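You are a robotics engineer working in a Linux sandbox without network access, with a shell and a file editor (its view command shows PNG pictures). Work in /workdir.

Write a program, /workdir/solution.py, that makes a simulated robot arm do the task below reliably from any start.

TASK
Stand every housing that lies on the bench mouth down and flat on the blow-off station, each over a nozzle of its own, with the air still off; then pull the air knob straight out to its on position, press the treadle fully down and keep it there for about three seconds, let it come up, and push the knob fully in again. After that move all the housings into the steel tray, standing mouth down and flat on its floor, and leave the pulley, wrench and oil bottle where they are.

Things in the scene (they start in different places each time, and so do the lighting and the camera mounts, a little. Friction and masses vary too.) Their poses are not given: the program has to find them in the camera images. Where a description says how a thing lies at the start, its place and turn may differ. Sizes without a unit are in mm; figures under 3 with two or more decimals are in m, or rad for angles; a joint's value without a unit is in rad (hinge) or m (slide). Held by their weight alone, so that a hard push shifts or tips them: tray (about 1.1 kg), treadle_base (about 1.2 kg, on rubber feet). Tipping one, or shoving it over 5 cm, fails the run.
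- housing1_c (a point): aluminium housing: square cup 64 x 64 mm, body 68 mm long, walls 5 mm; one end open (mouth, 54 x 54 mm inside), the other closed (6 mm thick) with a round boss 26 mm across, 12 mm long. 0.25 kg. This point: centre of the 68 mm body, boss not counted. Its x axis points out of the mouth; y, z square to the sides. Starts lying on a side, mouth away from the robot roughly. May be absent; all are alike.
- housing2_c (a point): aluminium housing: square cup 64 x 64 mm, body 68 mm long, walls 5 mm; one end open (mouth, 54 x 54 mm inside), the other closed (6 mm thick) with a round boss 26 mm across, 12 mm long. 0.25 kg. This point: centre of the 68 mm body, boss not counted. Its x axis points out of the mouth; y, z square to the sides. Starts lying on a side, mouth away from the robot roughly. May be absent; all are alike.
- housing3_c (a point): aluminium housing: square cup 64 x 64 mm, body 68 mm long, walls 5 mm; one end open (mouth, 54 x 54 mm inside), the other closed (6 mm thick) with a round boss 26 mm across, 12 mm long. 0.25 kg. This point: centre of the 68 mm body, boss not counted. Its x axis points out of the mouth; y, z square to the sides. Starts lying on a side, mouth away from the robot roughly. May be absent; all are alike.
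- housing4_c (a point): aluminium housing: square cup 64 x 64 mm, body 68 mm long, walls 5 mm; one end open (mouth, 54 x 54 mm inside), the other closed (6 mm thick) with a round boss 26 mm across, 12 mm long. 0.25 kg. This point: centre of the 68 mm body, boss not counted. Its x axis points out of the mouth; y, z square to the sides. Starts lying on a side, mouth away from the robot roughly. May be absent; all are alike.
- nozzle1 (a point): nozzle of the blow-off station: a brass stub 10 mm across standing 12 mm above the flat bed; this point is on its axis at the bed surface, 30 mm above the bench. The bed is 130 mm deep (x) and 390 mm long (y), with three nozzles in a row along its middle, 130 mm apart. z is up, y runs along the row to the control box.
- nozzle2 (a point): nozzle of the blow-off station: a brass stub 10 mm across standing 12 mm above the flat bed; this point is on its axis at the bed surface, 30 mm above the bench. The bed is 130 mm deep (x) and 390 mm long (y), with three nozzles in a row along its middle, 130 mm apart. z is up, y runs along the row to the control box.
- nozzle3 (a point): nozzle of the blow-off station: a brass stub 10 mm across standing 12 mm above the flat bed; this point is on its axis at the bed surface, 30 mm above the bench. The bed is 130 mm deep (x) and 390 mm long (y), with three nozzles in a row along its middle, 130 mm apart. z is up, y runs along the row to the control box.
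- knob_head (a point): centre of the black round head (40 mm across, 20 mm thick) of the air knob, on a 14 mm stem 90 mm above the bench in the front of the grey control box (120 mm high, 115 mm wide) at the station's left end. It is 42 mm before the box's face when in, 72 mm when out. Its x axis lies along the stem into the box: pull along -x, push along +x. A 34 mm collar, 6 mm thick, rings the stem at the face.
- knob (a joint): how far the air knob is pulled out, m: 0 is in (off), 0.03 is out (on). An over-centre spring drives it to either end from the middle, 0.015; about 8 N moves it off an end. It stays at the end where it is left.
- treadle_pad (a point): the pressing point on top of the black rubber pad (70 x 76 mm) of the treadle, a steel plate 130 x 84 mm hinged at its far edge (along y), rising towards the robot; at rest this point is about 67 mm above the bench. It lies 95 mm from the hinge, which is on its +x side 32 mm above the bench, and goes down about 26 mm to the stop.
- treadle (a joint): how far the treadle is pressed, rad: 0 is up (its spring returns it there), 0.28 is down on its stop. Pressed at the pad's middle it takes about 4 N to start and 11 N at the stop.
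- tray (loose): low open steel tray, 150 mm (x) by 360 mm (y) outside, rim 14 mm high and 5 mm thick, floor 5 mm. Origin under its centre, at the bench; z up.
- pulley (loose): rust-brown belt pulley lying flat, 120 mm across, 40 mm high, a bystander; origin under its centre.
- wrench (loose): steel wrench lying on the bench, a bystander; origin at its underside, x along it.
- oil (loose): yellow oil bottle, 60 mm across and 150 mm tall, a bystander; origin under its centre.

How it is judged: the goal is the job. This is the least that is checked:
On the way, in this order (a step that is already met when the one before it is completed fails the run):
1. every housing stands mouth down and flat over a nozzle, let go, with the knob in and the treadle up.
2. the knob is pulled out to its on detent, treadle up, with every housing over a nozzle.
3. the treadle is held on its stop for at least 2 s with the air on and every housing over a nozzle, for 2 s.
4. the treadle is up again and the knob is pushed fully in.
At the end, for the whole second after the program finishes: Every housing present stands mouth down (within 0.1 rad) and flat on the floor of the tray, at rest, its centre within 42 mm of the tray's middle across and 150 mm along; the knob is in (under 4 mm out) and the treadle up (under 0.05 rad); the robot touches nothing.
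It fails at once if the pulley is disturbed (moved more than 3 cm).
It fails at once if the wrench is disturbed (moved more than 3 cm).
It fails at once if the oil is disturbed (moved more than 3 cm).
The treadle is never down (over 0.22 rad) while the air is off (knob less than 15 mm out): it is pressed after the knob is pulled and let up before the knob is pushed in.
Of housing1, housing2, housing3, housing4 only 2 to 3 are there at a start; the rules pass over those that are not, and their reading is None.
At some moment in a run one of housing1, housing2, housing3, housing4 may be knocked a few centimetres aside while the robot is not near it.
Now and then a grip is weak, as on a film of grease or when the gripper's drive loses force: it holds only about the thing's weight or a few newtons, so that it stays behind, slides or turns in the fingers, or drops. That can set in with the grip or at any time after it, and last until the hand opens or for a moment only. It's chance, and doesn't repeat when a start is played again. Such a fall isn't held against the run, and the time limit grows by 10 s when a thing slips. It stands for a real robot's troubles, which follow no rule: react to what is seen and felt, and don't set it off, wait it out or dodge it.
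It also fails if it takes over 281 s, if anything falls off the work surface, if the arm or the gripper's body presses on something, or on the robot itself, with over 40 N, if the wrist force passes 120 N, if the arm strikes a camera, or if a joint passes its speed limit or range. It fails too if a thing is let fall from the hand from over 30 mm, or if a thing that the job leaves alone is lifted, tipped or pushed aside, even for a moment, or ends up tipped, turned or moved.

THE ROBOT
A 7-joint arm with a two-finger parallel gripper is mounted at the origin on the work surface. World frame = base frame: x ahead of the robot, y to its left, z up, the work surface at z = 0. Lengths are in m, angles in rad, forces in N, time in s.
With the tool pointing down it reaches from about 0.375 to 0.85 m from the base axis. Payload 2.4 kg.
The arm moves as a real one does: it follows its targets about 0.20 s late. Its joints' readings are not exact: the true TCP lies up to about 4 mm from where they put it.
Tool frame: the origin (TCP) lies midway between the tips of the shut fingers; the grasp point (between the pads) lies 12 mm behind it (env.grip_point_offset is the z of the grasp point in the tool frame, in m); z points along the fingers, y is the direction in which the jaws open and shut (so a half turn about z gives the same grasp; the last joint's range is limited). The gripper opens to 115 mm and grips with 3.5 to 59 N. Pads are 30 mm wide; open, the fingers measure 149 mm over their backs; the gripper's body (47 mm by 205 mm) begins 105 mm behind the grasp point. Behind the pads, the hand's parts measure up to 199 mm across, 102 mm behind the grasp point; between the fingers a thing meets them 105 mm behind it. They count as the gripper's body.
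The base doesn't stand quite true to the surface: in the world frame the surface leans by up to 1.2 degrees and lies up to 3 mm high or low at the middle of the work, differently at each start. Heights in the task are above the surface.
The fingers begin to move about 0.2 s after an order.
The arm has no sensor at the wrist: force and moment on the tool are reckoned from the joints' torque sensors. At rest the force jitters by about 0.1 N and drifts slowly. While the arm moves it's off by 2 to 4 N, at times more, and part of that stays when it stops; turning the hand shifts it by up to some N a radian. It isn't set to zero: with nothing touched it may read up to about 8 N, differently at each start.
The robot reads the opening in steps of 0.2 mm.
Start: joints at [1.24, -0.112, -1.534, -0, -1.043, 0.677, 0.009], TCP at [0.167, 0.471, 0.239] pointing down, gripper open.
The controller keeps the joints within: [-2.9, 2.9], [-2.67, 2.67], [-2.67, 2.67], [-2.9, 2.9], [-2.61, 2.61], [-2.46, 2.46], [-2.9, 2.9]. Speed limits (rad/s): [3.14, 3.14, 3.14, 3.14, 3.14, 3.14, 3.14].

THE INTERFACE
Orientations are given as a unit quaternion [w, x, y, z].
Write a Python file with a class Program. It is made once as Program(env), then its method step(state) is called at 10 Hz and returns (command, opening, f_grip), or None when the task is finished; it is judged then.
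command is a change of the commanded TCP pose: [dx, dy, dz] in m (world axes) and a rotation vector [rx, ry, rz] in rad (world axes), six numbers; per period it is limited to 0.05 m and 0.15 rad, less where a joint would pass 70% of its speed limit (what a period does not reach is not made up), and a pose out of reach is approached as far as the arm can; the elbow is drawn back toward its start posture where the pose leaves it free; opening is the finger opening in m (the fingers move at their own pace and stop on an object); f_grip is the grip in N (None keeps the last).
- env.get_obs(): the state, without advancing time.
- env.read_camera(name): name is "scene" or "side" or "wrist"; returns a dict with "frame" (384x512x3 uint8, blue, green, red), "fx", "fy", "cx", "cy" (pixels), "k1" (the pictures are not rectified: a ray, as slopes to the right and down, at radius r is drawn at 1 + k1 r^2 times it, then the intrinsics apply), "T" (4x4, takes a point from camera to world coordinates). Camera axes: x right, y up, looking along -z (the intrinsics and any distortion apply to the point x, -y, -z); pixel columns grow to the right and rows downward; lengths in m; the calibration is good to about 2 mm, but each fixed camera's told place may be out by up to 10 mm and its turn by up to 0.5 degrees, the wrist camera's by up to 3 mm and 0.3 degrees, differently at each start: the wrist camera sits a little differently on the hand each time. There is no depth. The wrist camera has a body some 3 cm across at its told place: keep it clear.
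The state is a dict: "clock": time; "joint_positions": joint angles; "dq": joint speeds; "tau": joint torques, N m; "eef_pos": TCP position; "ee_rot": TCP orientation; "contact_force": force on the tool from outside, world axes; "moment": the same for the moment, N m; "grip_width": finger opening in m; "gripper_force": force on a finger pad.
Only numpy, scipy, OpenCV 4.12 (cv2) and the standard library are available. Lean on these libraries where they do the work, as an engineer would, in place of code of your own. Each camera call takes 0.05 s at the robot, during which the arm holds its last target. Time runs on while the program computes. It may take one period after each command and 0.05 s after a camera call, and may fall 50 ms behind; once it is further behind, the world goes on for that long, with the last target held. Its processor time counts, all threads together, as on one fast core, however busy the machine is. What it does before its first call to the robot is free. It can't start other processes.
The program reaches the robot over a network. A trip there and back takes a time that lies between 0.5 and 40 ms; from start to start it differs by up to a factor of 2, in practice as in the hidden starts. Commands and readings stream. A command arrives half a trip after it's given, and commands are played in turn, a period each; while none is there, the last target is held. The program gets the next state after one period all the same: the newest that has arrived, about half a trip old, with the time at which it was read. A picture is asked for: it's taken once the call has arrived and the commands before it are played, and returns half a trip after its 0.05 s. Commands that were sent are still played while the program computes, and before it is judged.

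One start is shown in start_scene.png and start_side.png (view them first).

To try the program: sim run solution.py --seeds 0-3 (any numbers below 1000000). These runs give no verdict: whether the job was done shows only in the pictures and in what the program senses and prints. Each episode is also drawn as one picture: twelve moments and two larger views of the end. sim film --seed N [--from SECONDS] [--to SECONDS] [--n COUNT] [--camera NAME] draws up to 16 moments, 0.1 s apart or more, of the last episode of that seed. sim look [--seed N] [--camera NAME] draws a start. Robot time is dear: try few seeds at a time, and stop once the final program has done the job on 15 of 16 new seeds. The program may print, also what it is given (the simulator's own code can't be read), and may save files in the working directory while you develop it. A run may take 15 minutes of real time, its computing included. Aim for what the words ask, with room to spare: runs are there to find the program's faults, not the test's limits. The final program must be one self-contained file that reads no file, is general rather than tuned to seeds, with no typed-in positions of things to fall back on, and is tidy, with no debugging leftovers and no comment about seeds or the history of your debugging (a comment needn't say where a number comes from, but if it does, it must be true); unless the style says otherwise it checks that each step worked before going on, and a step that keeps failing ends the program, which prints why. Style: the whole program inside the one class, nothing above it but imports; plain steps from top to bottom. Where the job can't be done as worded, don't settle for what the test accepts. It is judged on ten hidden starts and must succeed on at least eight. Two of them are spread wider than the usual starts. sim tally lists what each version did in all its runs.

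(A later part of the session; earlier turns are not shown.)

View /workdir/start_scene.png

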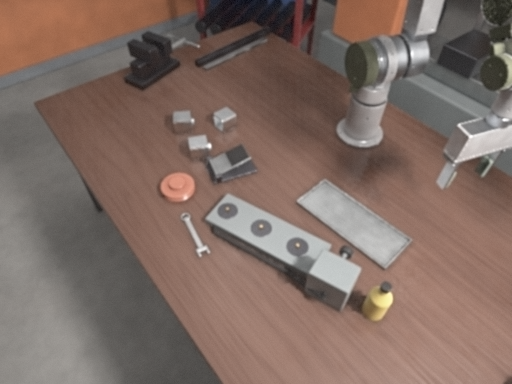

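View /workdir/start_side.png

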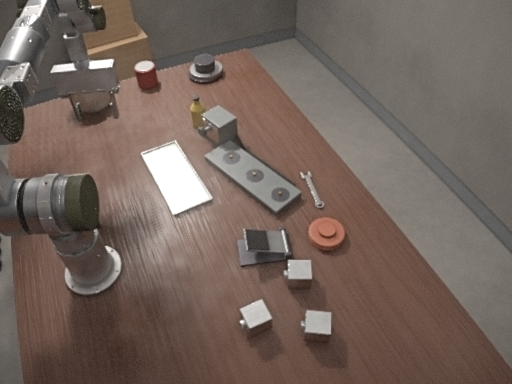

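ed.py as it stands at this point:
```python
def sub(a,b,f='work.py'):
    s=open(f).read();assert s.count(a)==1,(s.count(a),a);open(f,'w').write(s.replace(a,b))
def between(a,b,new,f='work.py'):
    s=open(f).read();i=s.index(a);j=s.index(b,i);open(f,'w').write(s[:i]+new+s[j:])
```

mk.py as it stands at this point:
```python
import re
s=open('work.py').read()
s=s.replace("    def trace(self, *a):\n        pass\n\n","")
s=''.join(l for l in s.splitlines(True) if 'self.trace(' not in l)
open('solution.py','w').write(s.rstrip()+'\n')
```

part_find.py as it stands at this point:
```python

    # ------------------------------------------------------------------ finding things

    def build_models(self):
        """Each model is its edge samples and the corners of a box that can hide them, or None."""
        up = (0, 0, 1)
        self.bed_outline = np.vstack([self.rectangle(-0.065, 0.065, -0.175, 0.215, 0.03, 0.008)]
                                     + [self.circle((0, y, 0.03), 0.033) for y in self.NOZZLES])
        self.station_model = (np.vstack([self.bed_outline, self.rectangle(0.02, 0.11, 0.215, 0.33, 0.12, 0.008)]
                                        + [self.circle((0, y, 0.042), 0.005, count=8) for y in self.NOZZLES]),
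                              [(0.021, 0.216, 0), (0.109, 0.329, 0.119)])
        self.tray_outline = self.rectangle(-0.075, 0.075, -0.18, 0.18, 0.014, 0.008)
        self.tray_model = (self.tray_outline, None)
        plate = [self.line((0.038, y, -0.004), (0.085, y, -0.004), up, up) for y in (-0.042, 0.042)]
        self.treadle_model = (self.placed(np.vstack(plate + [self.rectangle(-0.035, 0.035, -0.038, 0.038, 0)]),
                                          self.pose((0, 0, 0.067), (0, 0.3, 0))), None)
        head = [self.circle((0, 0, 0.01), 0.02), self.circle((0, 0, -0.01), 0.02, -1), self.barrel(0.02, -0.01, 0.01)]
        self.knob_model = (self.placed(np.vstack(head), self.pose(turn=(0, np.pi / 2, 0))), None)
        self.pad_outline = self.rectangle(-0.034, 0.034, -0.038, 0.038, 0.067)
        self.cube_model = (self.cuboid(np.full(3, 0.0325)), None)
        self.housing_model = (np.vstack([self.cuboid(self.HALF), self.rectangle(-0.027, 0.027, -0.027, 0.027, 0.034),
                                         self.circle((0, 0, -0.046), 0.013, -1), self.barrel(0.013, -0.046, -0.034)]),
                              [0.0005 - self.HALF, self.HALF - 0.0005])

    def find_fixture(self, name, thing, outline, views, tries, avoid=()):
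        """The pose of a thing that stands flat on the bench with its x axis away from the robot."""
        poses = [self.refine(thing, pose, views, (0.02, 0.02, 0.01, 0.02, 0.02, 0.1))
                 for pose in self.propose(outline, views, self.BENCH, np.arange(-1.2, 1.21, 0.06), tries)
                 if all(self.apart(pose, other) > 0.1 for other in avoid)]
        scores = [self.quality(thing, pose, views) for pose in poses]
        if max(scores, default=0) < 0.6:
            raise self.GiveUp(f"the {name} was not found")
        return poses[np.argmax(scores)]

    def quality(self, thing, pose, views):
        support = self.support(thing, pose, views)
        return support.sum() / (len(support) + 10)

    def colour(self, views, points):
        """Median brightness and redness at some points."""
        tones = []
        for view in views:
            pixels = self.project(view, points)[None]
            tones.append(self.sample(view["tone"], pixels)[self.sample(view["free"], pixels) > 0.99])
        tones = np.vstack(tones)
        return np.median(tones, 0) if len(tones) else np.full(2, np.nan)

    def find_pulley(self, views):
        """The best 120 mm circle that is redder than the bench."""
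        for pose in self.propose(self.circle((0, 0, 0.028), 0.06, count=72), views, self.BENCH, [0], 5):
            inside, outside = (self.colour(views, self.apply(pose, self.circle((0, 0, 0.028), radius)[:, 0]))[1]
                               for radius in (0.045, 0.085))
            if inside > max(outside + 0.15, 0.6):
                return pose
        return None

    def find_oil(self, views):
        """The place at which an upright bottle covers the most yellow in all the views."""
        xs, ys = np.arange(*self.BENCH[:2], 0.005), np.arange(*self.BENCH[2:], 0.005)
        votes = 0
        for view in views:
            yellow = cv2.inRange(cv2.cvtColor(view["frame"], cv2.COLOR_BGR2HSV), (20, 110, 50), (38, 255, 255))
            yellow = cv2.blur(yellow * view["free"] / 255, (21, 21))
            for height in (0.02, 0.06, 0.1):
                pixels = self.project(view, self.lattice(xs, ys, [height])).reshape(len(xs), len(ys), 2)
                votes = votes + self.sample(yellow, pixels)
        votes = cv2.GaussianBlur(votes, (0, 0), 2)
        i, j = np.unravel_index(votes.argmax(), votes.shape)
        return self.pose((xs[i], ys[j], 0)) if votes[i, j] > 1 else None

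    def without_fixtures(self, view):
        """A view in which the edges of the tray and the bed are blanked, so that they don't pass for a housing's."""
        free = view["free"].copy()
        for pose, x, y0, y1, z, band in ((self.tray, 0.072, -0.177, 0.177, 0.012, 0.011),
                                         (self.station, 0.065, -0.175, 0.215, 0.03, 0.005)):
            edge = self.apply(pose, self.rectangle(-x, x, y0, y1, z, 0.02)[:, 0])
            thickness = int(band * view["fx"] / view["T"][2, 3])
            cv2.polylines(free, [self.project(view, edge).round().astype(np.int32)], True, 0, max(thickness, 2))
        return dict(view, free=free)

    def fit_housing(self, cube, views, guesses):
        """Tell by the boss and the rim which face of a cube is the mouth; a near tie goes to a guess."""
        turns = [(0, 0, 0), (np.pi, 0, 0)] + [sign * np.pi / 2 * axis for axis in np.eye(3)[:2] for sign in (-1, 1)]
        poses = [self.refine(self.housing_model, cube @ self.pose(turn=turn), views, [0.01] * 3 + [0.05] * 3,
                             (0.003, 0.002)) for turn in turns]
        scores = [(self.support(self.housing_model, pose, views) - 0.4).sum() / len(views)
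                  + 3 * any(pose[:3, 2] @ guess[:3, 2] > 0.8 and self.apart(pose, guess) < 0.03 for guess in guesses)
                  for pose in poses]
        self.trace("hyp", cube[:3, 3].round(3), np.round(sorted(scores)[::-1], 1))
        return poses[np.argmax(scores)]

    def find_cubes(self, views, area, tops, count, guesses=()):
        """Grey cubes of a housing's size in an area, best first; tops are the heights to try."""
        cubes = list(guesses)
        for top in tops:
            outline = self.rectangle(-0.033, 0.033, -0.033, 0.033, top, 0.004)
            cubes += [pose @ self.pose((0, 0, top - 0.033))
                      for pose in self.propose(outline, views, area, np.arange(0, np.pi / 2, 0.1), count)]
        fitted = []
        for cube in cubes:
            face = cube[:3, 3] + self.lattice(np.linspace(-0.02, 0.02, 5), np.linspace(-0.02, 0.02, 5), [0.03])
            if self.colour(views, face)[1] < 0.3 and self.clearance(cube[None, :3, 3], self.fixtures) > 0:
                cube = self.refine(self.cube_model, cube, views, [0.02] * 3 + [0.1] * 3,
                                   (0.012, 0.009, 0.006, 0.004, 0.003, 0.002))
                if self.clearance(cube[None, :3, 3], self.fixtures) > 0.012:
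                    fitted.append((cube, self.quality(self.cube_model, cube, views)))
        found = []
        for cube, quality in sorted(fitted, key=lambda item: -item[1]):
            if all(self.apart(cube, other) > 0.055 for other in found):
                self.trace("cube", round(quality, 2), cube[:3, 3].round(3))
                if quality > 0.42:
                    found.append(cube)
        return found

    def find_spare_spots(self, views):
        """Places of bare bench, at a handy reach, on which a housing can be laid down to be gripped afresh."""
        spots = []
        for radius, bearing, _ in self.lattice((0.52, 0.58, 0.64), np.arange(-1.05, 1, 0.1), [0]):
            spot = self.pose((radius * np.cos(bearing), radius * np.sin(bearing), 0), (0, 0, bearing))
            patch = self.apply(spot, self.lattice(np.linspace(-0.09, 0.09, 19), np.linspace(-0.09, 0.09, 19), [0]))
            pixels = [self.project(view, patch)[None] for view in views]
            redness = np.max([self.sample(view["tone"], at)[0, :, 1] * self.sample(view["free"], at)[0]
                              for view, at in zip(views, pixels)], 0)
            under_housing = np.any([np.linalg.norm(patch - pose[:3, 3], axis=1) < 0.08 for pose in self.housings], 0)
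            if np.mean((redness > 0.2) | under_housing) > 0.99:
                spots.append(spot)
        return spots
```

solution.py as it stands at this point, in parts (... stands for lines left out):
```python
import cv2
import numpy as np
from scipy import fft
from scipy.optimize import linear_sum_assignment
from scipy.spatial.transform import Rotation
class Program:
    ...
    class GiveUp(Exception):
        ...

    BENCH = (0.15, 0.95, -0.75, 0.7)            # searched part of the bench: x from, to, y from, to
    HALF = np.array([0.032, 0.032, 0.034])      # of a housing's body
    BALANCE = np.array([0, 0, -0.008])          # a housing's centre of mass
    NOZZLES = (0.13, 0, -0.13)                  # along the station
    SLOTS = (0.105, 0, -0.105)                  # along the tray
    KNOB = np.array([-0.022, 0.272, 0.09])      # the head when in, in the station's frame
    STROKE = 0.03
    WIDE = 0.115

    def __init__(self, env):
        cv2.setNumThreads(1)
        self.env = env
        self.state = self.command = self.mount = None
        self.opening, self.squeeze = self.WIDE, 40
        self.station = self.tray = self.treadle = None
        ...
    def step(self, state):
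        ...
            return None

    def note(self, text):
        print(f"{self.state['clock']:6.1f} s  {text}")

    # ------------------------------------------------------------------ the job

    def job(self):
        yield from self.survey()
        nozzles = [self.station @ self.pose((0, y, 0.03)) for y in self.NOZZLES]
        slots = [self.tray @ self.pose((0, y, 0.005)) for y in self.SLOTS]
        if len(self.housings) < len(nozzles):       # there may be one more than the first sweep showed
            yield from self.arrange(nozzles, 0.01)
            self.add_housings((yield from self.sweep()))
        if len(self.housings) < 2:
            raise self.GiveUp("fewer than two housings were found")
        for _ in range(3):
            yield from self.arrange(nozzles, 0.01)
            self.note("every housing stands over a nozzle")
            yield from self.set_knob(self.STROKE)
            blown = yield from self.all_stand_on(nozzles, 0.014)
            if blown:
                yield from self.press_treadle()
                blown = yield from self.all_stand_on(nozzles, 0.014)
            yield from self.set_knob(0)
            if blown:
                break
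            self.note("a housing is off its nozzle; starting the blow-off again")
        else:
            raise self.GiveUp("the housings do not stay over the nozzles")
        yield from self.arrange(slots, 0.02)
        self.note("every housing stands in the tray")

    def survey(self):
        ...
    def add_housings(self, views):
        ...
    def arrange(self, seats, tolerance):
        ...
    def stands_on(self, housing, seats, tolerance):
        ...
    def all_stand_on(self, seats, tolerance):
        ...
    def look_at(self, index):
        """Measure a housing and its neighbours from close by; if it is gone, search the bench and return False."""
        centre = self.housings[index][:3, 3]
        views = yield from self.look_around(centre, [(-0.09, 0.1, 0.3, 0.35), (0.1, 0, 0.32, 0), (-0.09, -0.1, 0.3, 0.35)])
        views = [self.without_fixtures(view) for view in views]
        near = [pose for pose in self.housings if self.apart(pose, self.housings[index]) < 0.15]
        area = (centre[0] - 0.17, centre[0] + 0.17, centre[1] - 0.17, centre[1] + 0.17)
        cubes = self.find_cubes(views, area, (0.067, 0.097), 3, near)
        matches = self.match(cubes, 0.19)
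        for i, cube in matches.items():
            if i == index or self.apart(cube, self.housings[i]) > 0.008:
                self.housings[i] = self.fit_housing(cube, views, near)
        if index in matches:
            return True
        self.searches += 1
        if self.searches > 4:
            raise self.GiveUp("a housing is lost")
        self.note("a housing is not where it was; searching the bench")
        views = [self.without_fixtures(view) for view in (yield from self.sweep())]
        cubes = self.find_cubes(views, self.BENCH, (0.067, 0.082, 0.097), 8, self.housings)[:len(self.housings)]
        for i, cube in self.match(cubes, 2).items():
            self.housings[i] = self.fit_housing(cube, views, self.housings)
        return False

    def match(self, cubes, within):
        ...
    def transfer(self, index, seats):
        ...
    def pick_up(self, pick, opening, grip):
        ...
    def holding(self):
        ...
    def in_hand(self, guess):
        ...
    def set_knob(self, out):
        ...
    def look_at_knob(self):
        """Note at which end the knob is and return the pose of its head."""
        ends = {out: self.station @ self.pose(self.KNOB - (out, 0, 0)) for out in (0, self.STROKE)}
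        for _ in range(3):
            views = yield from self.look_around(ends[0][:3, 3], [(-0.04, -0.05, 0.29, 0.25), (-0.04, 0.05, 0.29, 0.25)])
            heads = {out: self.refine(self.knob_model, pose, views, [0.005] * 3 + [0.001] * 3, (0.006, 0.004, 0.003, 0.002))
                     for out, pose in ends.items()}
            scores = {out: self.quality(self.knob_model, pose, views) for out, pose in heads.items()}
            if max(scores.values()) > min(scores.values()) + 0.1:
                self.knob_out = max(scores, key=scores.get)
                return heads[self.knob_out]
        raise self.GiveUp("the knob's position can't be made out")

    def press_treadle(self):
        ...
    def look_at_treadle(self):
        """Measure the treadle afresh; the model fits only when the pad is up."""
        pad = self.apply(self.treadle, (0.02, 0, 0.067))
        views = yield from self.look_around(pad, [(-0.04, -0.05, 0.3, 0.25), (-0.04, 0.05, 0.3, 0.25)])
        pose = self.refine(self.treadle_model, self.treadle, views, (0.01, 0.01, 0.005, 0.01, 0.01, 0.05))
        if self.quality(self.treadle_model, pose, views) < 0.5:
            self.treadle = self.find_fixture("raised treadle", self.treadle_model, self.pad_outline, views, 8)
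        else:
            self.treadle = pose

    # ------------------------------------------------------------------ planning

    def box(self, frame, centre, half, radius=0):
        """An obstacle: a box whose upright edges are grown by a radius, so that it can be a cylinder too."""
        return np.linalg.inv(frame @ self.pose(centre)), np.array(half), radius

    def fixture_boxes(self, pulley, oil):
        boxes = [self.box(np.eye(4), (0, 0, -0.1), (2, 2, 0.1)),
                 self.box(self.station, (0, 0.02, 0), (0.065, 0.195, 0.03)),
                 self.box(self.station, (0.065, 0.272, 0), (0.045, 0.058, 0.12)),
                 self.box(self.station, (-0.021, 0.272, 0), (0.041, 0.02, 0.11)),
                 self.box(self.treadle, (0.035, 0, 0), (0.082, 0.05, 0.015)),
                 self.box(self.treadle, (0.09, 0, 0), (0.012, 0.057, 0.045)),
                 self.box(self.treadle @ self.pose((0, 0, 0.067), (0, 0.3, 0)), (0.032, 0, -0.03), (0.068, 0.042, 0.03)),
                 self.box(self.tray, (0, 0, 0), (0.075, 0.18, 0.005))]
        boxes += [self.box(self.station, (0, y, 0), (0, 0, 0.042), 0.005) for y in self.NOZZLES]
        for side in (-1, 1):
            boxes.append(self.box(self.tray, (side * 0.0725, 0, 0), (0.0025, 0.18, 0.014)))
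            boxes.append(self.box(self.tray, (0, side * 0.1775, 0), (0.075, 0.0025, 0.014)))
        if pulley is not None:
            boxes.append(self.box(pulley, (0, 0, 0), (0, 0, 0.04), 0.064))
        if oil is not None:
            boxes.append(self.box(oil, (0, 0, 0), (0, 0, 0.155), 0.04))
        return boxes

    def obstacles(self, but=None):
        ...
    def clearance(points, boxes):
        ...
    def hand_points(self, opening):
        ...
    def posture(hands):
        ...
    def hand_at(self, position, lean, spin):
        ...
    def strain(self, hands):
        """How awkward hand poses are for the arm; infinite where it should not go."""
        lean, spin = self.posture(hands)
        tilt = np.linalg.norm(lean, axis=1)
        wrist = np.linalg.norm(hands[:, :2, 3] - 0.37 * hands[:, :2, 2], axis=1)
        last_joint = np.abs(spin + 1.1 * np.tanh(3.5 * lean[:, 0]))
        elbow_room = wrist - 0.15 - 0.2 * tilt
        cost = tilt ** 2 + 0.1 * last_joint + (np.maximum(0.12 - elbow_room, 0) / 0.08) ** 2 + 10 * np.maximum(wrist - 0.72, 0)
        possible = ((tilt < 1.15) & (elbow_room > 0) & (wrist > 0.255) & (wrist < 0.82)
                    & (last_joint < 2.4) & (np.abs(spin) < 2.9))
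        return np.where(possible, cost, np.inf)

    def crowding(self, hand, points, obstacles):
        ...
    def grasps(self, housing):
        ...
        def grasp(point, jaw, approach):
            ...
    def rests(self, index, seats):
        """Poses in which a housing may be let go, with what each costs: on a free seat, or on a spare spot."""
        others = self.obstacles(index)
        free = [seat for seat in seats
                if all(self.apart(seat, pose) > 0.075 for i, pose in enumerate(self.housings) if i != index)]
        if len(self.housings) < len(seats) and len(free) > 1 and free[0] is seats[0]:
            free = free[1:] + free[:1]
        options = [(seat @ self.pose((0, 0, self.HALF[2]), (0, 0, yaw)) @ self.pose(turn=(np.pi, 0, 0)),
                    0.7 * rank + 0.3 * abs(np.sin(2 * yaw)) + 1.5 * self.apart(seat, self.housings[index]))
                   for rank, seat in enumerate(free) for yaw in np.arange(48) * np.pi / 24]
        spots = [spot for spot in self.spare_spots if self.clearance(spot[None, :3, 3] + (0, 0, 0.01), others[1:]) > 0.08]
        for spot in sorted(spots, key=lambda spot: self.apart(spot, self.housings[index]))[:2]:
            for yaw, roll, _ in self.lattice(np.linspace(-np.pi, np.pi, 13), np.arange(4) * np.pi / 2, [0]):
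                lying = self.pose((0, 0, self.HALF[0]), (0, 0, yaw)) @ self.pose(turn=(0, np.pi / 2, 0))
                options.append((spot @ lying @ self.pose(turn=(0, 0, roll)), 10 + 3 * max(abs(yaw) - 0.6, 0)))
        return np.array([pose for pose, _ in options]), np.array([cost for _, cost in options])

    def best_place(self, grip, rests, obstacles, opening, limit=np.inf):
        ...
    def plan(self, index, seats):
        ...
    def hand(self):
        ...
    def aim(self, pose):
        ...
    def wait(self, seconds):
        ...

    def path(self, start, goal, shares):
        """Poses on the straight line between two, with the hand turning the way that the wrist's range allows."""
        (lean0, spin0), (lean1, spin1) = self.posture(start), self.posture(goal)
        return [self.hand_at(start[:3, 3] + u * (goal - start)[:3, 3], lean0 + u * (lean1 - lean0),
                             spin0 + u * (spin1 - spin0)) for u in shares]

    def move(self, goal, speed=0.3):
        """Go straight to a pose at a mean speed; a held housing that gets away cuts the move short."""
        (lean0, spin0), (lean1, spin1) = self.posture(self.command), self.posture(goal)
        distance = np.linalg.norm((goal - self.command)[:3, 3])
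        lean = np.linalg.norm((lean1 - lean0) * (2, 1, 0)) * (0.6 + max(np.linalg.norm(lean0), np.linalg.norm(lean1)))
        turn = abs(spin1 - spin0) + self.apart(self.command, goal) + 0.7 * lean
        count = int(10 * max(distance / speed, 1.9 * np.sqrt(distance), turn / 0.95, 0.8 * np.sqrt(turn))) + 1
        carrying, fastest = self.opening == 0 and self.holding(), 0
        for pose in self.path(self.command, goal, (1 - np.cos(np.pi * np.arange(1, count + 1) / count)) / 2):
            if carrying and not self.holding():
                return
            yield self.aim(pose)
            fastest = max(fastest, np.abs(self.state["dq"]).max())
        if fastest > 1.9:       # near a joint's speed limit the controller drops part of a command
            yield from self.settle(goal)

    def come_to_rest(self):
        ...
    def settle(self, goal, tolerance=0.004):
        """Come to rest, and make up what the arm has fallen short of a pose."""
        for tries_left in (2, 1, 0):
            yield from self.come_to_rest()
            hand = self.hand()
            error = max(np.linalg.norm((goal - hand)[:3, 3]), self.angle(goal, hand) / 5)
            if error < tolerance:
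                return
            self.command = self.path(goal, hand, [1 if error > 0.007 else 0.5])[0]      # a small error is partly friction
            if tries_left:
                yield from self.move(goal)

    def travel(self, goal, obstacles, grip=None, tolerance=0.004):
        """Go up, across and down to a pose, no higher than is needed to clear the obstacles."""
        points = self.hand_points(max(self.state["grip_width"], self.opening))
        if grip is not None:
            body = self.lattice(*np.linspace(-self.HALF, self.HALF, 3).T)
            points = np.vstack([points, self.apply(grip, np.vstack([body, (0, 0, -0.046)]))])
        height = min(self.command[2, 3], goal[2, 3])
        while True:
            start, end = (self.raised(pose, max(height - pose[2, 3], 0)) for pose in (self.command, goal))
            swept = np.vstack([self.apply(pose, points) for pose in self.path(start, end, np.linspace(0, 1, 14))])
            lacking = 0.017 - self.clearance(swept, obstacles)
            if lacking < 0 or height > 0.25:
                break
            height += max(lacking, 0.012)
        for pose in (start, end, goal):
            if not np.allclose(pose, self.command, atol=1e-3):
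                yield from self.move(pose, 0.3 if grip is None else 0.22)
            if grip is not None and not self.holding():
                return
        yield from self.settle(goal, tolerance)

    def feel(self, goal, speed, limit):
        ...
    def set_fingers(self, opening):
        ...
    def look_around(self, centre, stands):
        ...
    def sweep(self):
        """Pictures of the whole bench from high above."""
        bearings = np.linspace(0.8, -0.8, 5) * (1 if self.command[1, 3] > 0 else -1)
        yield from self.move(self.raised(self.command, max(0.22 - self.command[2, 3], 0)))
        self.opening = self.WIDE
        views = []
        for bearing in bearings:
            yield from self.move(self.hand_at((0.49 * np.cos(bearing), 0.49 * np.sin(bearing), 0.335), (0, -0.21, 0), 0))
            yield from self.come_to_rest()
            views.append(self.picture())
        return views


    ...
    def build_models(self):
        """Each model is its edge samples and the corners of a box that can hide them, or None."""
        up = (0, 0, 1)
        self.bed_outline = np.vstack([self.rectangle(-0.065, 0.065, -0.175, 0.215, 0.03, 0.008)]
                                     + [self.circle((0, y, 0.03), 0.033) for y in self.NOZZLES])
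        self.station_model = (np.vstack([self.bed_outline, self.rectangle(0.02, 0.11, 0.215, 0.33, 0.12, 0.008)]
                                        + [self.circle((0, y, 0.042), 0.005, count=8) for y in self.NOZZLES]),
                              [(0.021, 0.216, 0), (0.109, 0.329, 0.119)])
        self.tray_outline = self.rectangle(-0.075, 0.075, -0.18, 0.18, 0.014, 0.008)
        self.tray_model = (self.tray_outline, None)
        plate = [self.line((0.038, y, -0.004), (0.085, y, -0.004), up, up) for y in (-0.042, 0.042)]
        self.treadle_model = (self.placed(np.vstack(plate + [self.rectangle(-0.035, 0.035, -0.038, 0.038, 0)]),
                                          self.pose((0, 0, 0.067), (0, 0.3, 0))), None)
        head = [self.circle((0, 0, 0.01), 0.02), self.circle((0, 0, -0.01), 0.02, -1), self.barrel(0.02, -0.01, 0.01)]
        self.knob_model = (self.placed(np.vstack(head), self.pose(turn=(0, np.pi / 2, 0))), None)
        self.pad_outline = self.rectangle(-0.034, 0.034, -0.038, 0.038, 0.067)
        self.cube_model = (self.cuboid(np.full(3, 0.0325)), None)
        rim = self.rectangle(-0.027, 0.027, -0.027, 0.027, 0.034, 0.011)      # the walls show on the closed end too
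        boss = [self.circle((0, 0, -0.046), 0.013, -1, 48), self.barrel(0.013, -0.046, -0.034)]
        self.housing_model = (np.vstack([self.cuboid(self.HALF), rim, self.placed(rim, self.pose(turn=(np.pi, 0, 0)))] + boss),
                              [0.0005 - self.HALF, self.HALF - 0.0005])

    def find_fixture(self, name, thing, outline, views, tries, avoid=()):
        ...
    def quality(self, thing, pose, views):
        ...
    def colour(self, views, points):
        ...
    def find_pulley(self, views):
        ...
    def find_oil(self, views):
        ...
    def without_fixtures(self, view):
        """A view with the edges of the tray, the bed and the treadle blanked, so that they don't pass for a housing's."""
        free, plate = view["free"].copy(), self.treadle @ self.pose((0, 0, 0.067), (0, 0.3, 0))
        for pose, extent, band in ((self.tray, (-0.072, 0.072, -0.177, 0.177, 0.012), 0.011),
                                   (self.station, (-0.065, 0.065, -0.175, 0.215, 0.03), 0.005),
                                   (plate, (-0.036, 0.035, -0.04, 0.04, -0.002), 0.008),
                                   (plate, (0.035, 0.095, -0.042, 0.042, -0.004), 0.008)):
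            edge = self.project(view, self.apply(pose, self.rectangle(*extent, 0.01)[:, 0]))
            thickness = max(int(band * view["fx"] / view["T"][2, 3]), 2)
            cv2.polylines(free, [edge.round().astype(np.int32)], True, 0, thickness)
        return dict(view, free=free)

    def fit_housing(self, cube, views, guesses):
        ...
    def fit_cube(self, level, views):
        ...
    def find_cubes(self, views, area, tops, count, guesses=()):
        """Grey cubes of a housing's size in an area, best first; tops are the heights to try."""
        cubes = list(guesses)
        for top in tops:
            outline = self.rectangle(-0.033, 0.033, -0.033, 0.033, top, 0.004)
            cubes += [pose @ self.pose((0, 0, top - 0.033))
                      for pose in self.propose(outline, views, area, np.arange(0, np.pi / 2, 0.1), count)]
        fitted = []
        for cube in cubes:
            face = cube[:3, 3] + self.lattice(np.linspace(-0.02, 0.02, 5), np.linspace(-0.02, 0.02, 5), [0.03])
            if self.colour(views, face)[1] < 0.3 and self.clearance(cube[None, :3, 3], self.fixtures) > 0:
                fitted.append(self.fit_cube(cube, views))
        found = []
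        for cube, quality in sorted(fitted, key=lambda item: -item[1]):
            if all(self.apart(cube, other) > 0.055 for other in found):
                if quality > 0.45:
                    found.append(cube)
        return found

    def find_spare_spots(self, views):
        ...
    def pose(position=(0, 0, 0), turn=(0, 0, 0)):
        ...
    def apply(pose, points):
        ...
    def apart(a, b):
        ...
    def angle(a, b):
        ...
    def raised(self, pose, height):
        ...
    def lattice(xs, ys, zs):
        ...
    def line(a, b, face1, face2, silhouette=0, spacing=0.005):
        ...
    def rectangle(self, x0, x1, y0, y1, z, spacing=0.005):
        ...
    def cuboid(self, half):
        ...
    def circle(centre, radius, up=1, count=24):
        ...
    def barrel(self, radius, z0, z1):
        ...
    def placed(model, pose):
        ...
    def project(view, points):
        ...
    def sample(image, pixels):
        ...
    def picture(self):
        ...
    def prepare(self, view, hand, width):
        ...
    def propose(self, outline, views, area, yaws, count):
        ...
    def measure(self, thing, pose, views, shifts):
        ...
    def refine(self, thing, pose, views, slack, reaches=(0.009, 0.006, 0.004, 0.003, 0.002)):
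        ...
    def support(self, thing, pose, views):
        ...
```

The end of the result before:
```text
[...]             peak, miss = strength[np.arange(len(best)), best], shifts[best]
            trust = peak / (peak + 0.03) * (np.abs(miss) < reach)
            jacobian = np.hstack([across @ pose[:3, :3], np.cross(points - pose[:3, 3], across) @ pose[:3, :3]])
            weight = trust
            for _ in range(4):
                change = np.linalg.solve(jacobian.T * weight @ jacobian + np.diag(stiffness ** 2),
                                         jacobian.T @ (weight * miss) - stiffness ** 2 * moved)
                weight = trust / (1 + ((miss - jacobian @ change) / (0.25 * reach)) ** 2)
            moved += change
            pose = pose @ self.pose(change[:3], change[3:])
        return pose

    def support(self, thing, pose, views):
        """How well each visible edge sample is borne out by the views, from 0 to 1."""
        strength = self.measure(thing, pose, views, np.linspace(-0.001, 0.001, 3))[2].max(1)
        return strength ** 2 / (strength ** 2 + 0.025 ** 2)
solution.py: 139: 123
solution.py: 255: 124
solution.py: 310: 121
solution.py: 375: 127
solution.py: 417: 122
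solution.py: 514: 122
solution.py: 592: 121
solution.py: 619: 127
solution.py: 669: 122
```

```bash
cd /workdir; python3 - <<'E'
from ed import *
sub("def move(self, goal, speed=0.3):","def move(self, goal, speed=0.3, carrying=False):")
sub("        carrying, fastest = self.opening == 0 and self.holding(), 0\n","        fastest = 0\n")
sub("yield from self.move(pose, 0.3 if grip is None else 0.22)","yield from self.move(pose, 0.22 if carrying else 0.3, carrying)")
sub("            if grip is not None and not self.holding():","            if carrying and not self.holding():")
sub("        if grip is not None:\n            body","        carrying = grip is not None\n        if carrying:\n            body")
sub('''            if all(self.apart(cube, other) > 0.055 for other in found):
                self.trace("cube", round(quality, 2), cube[:3, 3].round(3))
                if quality > 0.45:
                    found.append(cube)
''','''            self.trace("cube", round(quality, 2), cube[:3, 3].round(3))
            if quality > 0.45 and all(self.apart(cube, other) > 0.055 for other in found):
                found.append(cube)
''')
sub('''        views = yield from self.look_around(centre, [(-0.09, 0.1, 0.3, 0.35), (0.1, 0, 0.32, 0), (-0.09, -0.1, 0.3, 0.35)])
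''','''        stands = [(-0.09, 0.1, 0.3, 0.35), (0.1, 0, 0.32, 0), (-0.09, -0.1, 0.3, 0.35)]
        views = yield from self.look_around(centre, stands)
''')
sub("(-0.04, -0.05, 0.29, 0.25), (-0.04, 0.05, 0.29, 0.25)])\n","@@")
sub("[@@","self.PAIR)\n")
sub("[(-0.04, -0.05, 0.3, 0.25), (-0.04, 0.05, 0.3, 0.25)]","self.PAIR")
sub("    STROKE = 0.03\n    WIDE = 0.115\n","""    STROKE = 0.03                               # of the knob
    WIDE = 0.115                                # the gripper's full opening
    PAIR = ((-0.04, -0.05, 0.295, 0.25), (-0.04, 0.05, 0.295, 0.25))    # two camera stands, see look_around()
""")
sub('''views, [0.005] * 3 + [0.001] * 3, (0.006, 0.004, 0.003, 0.002))
                     for out, pose in ends.items()}''','''views, [0.005] * 3 + [0.001] * 3,
                                      (0.006, 0.004, 0.003, 0.002)) for out, pose in ends.items()}''')
sub("self.box(self.treadle @ self.pose((0, 0, 0.067), (0, 0.3, 0)), (0.032","self.box(self.treadle @ self.pad, (0.032")
sub("self.treadle @ self.pose((0, 0, 0.067), (0, 0.3, 0))\n","self.treadle @ self.pad\n")
between("        plate = [self.line","        head = [",'''        self.pad = self.pose((0, 0, 0.067), (0, 0.3, 0))        # the treadle's sloping pad, when up
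        plate = [self.line((0.038, y, -0.004), (0.085, y, -0.004), up, up) for y in (-0.042, 0.042)]
        plate.append(self.rectangle(-0.035, 0.035, -0.038, 0.038, 0))
        self.treadle_model = (self.placed(np.vstack(plate), self.pad), None)
''')
sub("        cost = tilt ** 2 + 0.1 * last_joint + (np.maximum(0.12 - elbow_room, 0) / 0.08) ** 2 + 10 * np.maximum(wrist - 0.72, 0)\n","        cost = (tilt ** 2 + 0.1 * last_joint + (np.maximum(0.12 - elbow_room, 0) / 0.08) ** 2\n                + 10 * np.maximum(wrist - 0.72, 0))\n")
sub("for spot in self.spare_spots if self.clearance","for spot in self.spare_spots\n                 if self.clearance")
sub("            self.command = self.path(goal, hand, [1 if error > 0.007 else 0.5])[0]      # a small error is partly friction\n","            share = 1 if error > 0.007 else 0.5     # a small error is partly joint friction\n            self.command = self.path(goal, hand, [share])[0]\n")
sub("            yield from self.move(self.hand_at((0.49 * np.cos(bearing), 0.49 * np.sin(bearing), 0.335), (0, -0.21, 0), 0))\n","            position = (0.49 * np.cos(bearing), 0.49 * np.sin(bearing), 0.335)\n            yield from self.move(self.hand_at(position, (0, -0.21, 0), 0))\n")
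sub('''        self.housing_model = (np.vstack([self.cuboid(self.HALF), rim, self.placed(rim, self.pose(turn=(np.pi, 0, 0)))] + boss),
                              [0.0005 - self.HALF, self.HALF - 0.0005])''','''        body = [self.cuboid(self.HALF), rim, self.placed(rim, self.pose(turn=(np.pi, 0, 0)))]
        self.housing_model = (np.vstack(body + boss), [0.0005 - self.HALF, self.HALF - 0.0005])''')
sub("A view with the edges of the tray, the bed and the treadle blanked, so that they don't pass for a housing's.","A view with the edges of the tray, the bed and the treadle blanked, lest they pass for a housing's.")
sub("    def fixture_boxes(self, pulley, oil):\n",'    def fixture_boxes(self, pulley, oil):\n        """Everything but the housings as obstacles; the bench comes first."""\n')
sub("        if len(self.housings) < len(seats) and len(free) > 1 and free[0] is seats[0]:\n            free = free[1:] + free[:1]","        if len(self.housings) < len(seats) and len(free) > 1 and free[0] is seats[0]:\n            free = free[1:] + free[:1]      # with a seat to spare, the one nearest the control box comes last")
sub("    def job(self):\n        yield from self.survey()\n","    def job(self):\n        # Find everything.\n        yield from self.survey()\n")
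sub("        if len(self.housings) < len(nozzles):       # there may be one more than the first sweep showed\n","\n        # If there is room for one more housing than was seen, clear the bench and look again.\n        if len(self.housings) < len(nozzles):\n")
sub("        for _ in range(3):\n            yield from self.arrange(nozzles","\n        # Housings on the nozzles, air on, treadle, air off; once more if a housing has moved meanwhile.\n        for _ in range(3):\n            yield from self.arrange(nozzles")
sub("        yield from self.arrange(slots","\n        # Housings into the tray.\n        yield from self.arrange(slots")
E
python3 mk.py; awk 'length>120{print FNR": "length}' solution.py; grep -n trace solution.py; sim run solution.py --seeds 100-103
```

```text
seed 100: ran (137.84 s, 3.49 s of it while the program computed)
  peaks (forces smoothed over 0.04 s; joint_speed as a share of its limit): {'wrist_N': 36.06, 'joint_speed': 0.52}
  printed:
       6.6 s  2 housings are known
      61.2 s  2 housings are known
      64.9 s  every housing stands over a nozzle
      75.4 s  the air is on
      90.9 s  the treadle was held on its stop for 3 s and is up again
     103.8 s  the air is off
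     136.4 s  every housing stands in the tray
seed 101: ran (188.31 s, 4.74 s of it while the program computed)
  peaks (forces smoothed over 0.04 s; joint_speed as a share of its limit): {'wrist_N': 35.31, 'joint_speed': 0.53}
  printed:
       6.7 s  3 housings are known
      98.1 s  every housing stands over a nozzle
     108.8 s  the air is on
     124.1 s  the treadle was held on its stop for 3 s and is up again
     137.2 s  the air is off
     186.9 s  every housing stands in the tray
seed 102: ran (165.77 s, 4.0 s of it while the program computed)
  peaks (forces smoothed over 0.04 s; joint_speed as a share of its limit): {'wrist_N': 34.48, 'joint_speed': 0.52}
  printed:
       6.6 s  2 housings are known
      18.6 s  the housing stayed behind
      88.7 s  2 housings are known
      92.1 s  every housing stands over a nozzle
     102.6 s  the air is on
     117.7 s  the treadle was held on its stop for 3 s and is up again
     131.0 s  the air is off
     164.4 s  every housing stands in the tray
seed 103: ran (151.1 s, 4.1 s of it while the program computed)
  peaks (forces smoothed over 0.04 s; joint_speed as a share of its limit): {'wrist_N': 35.64, 'joint_speed': 0.51}
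  printed:
       6.7 s  2 housings are known
      62.1 s  2 housings are known
      65.9 s  every housing stands over a nozzle
      76.7 s  the air is on
      92.2 s  the treadle was held on its stop for 3 s and is up again
     105.3 s  the air is off
     114.2 s  the housing slips; putting it back
     149.7 s  every housing stands in the tray
seed 100 drawn, picture: /workdir/pics/film_44_100.png
seed 101 drawn, picture: /workdir/pics/film_44_101.png
seed 102 drawn, picture: /workdir/pics/film_44_102.png
seed 103 drawn, picture: /workdir/pics/film_44_103.png
4 run
```

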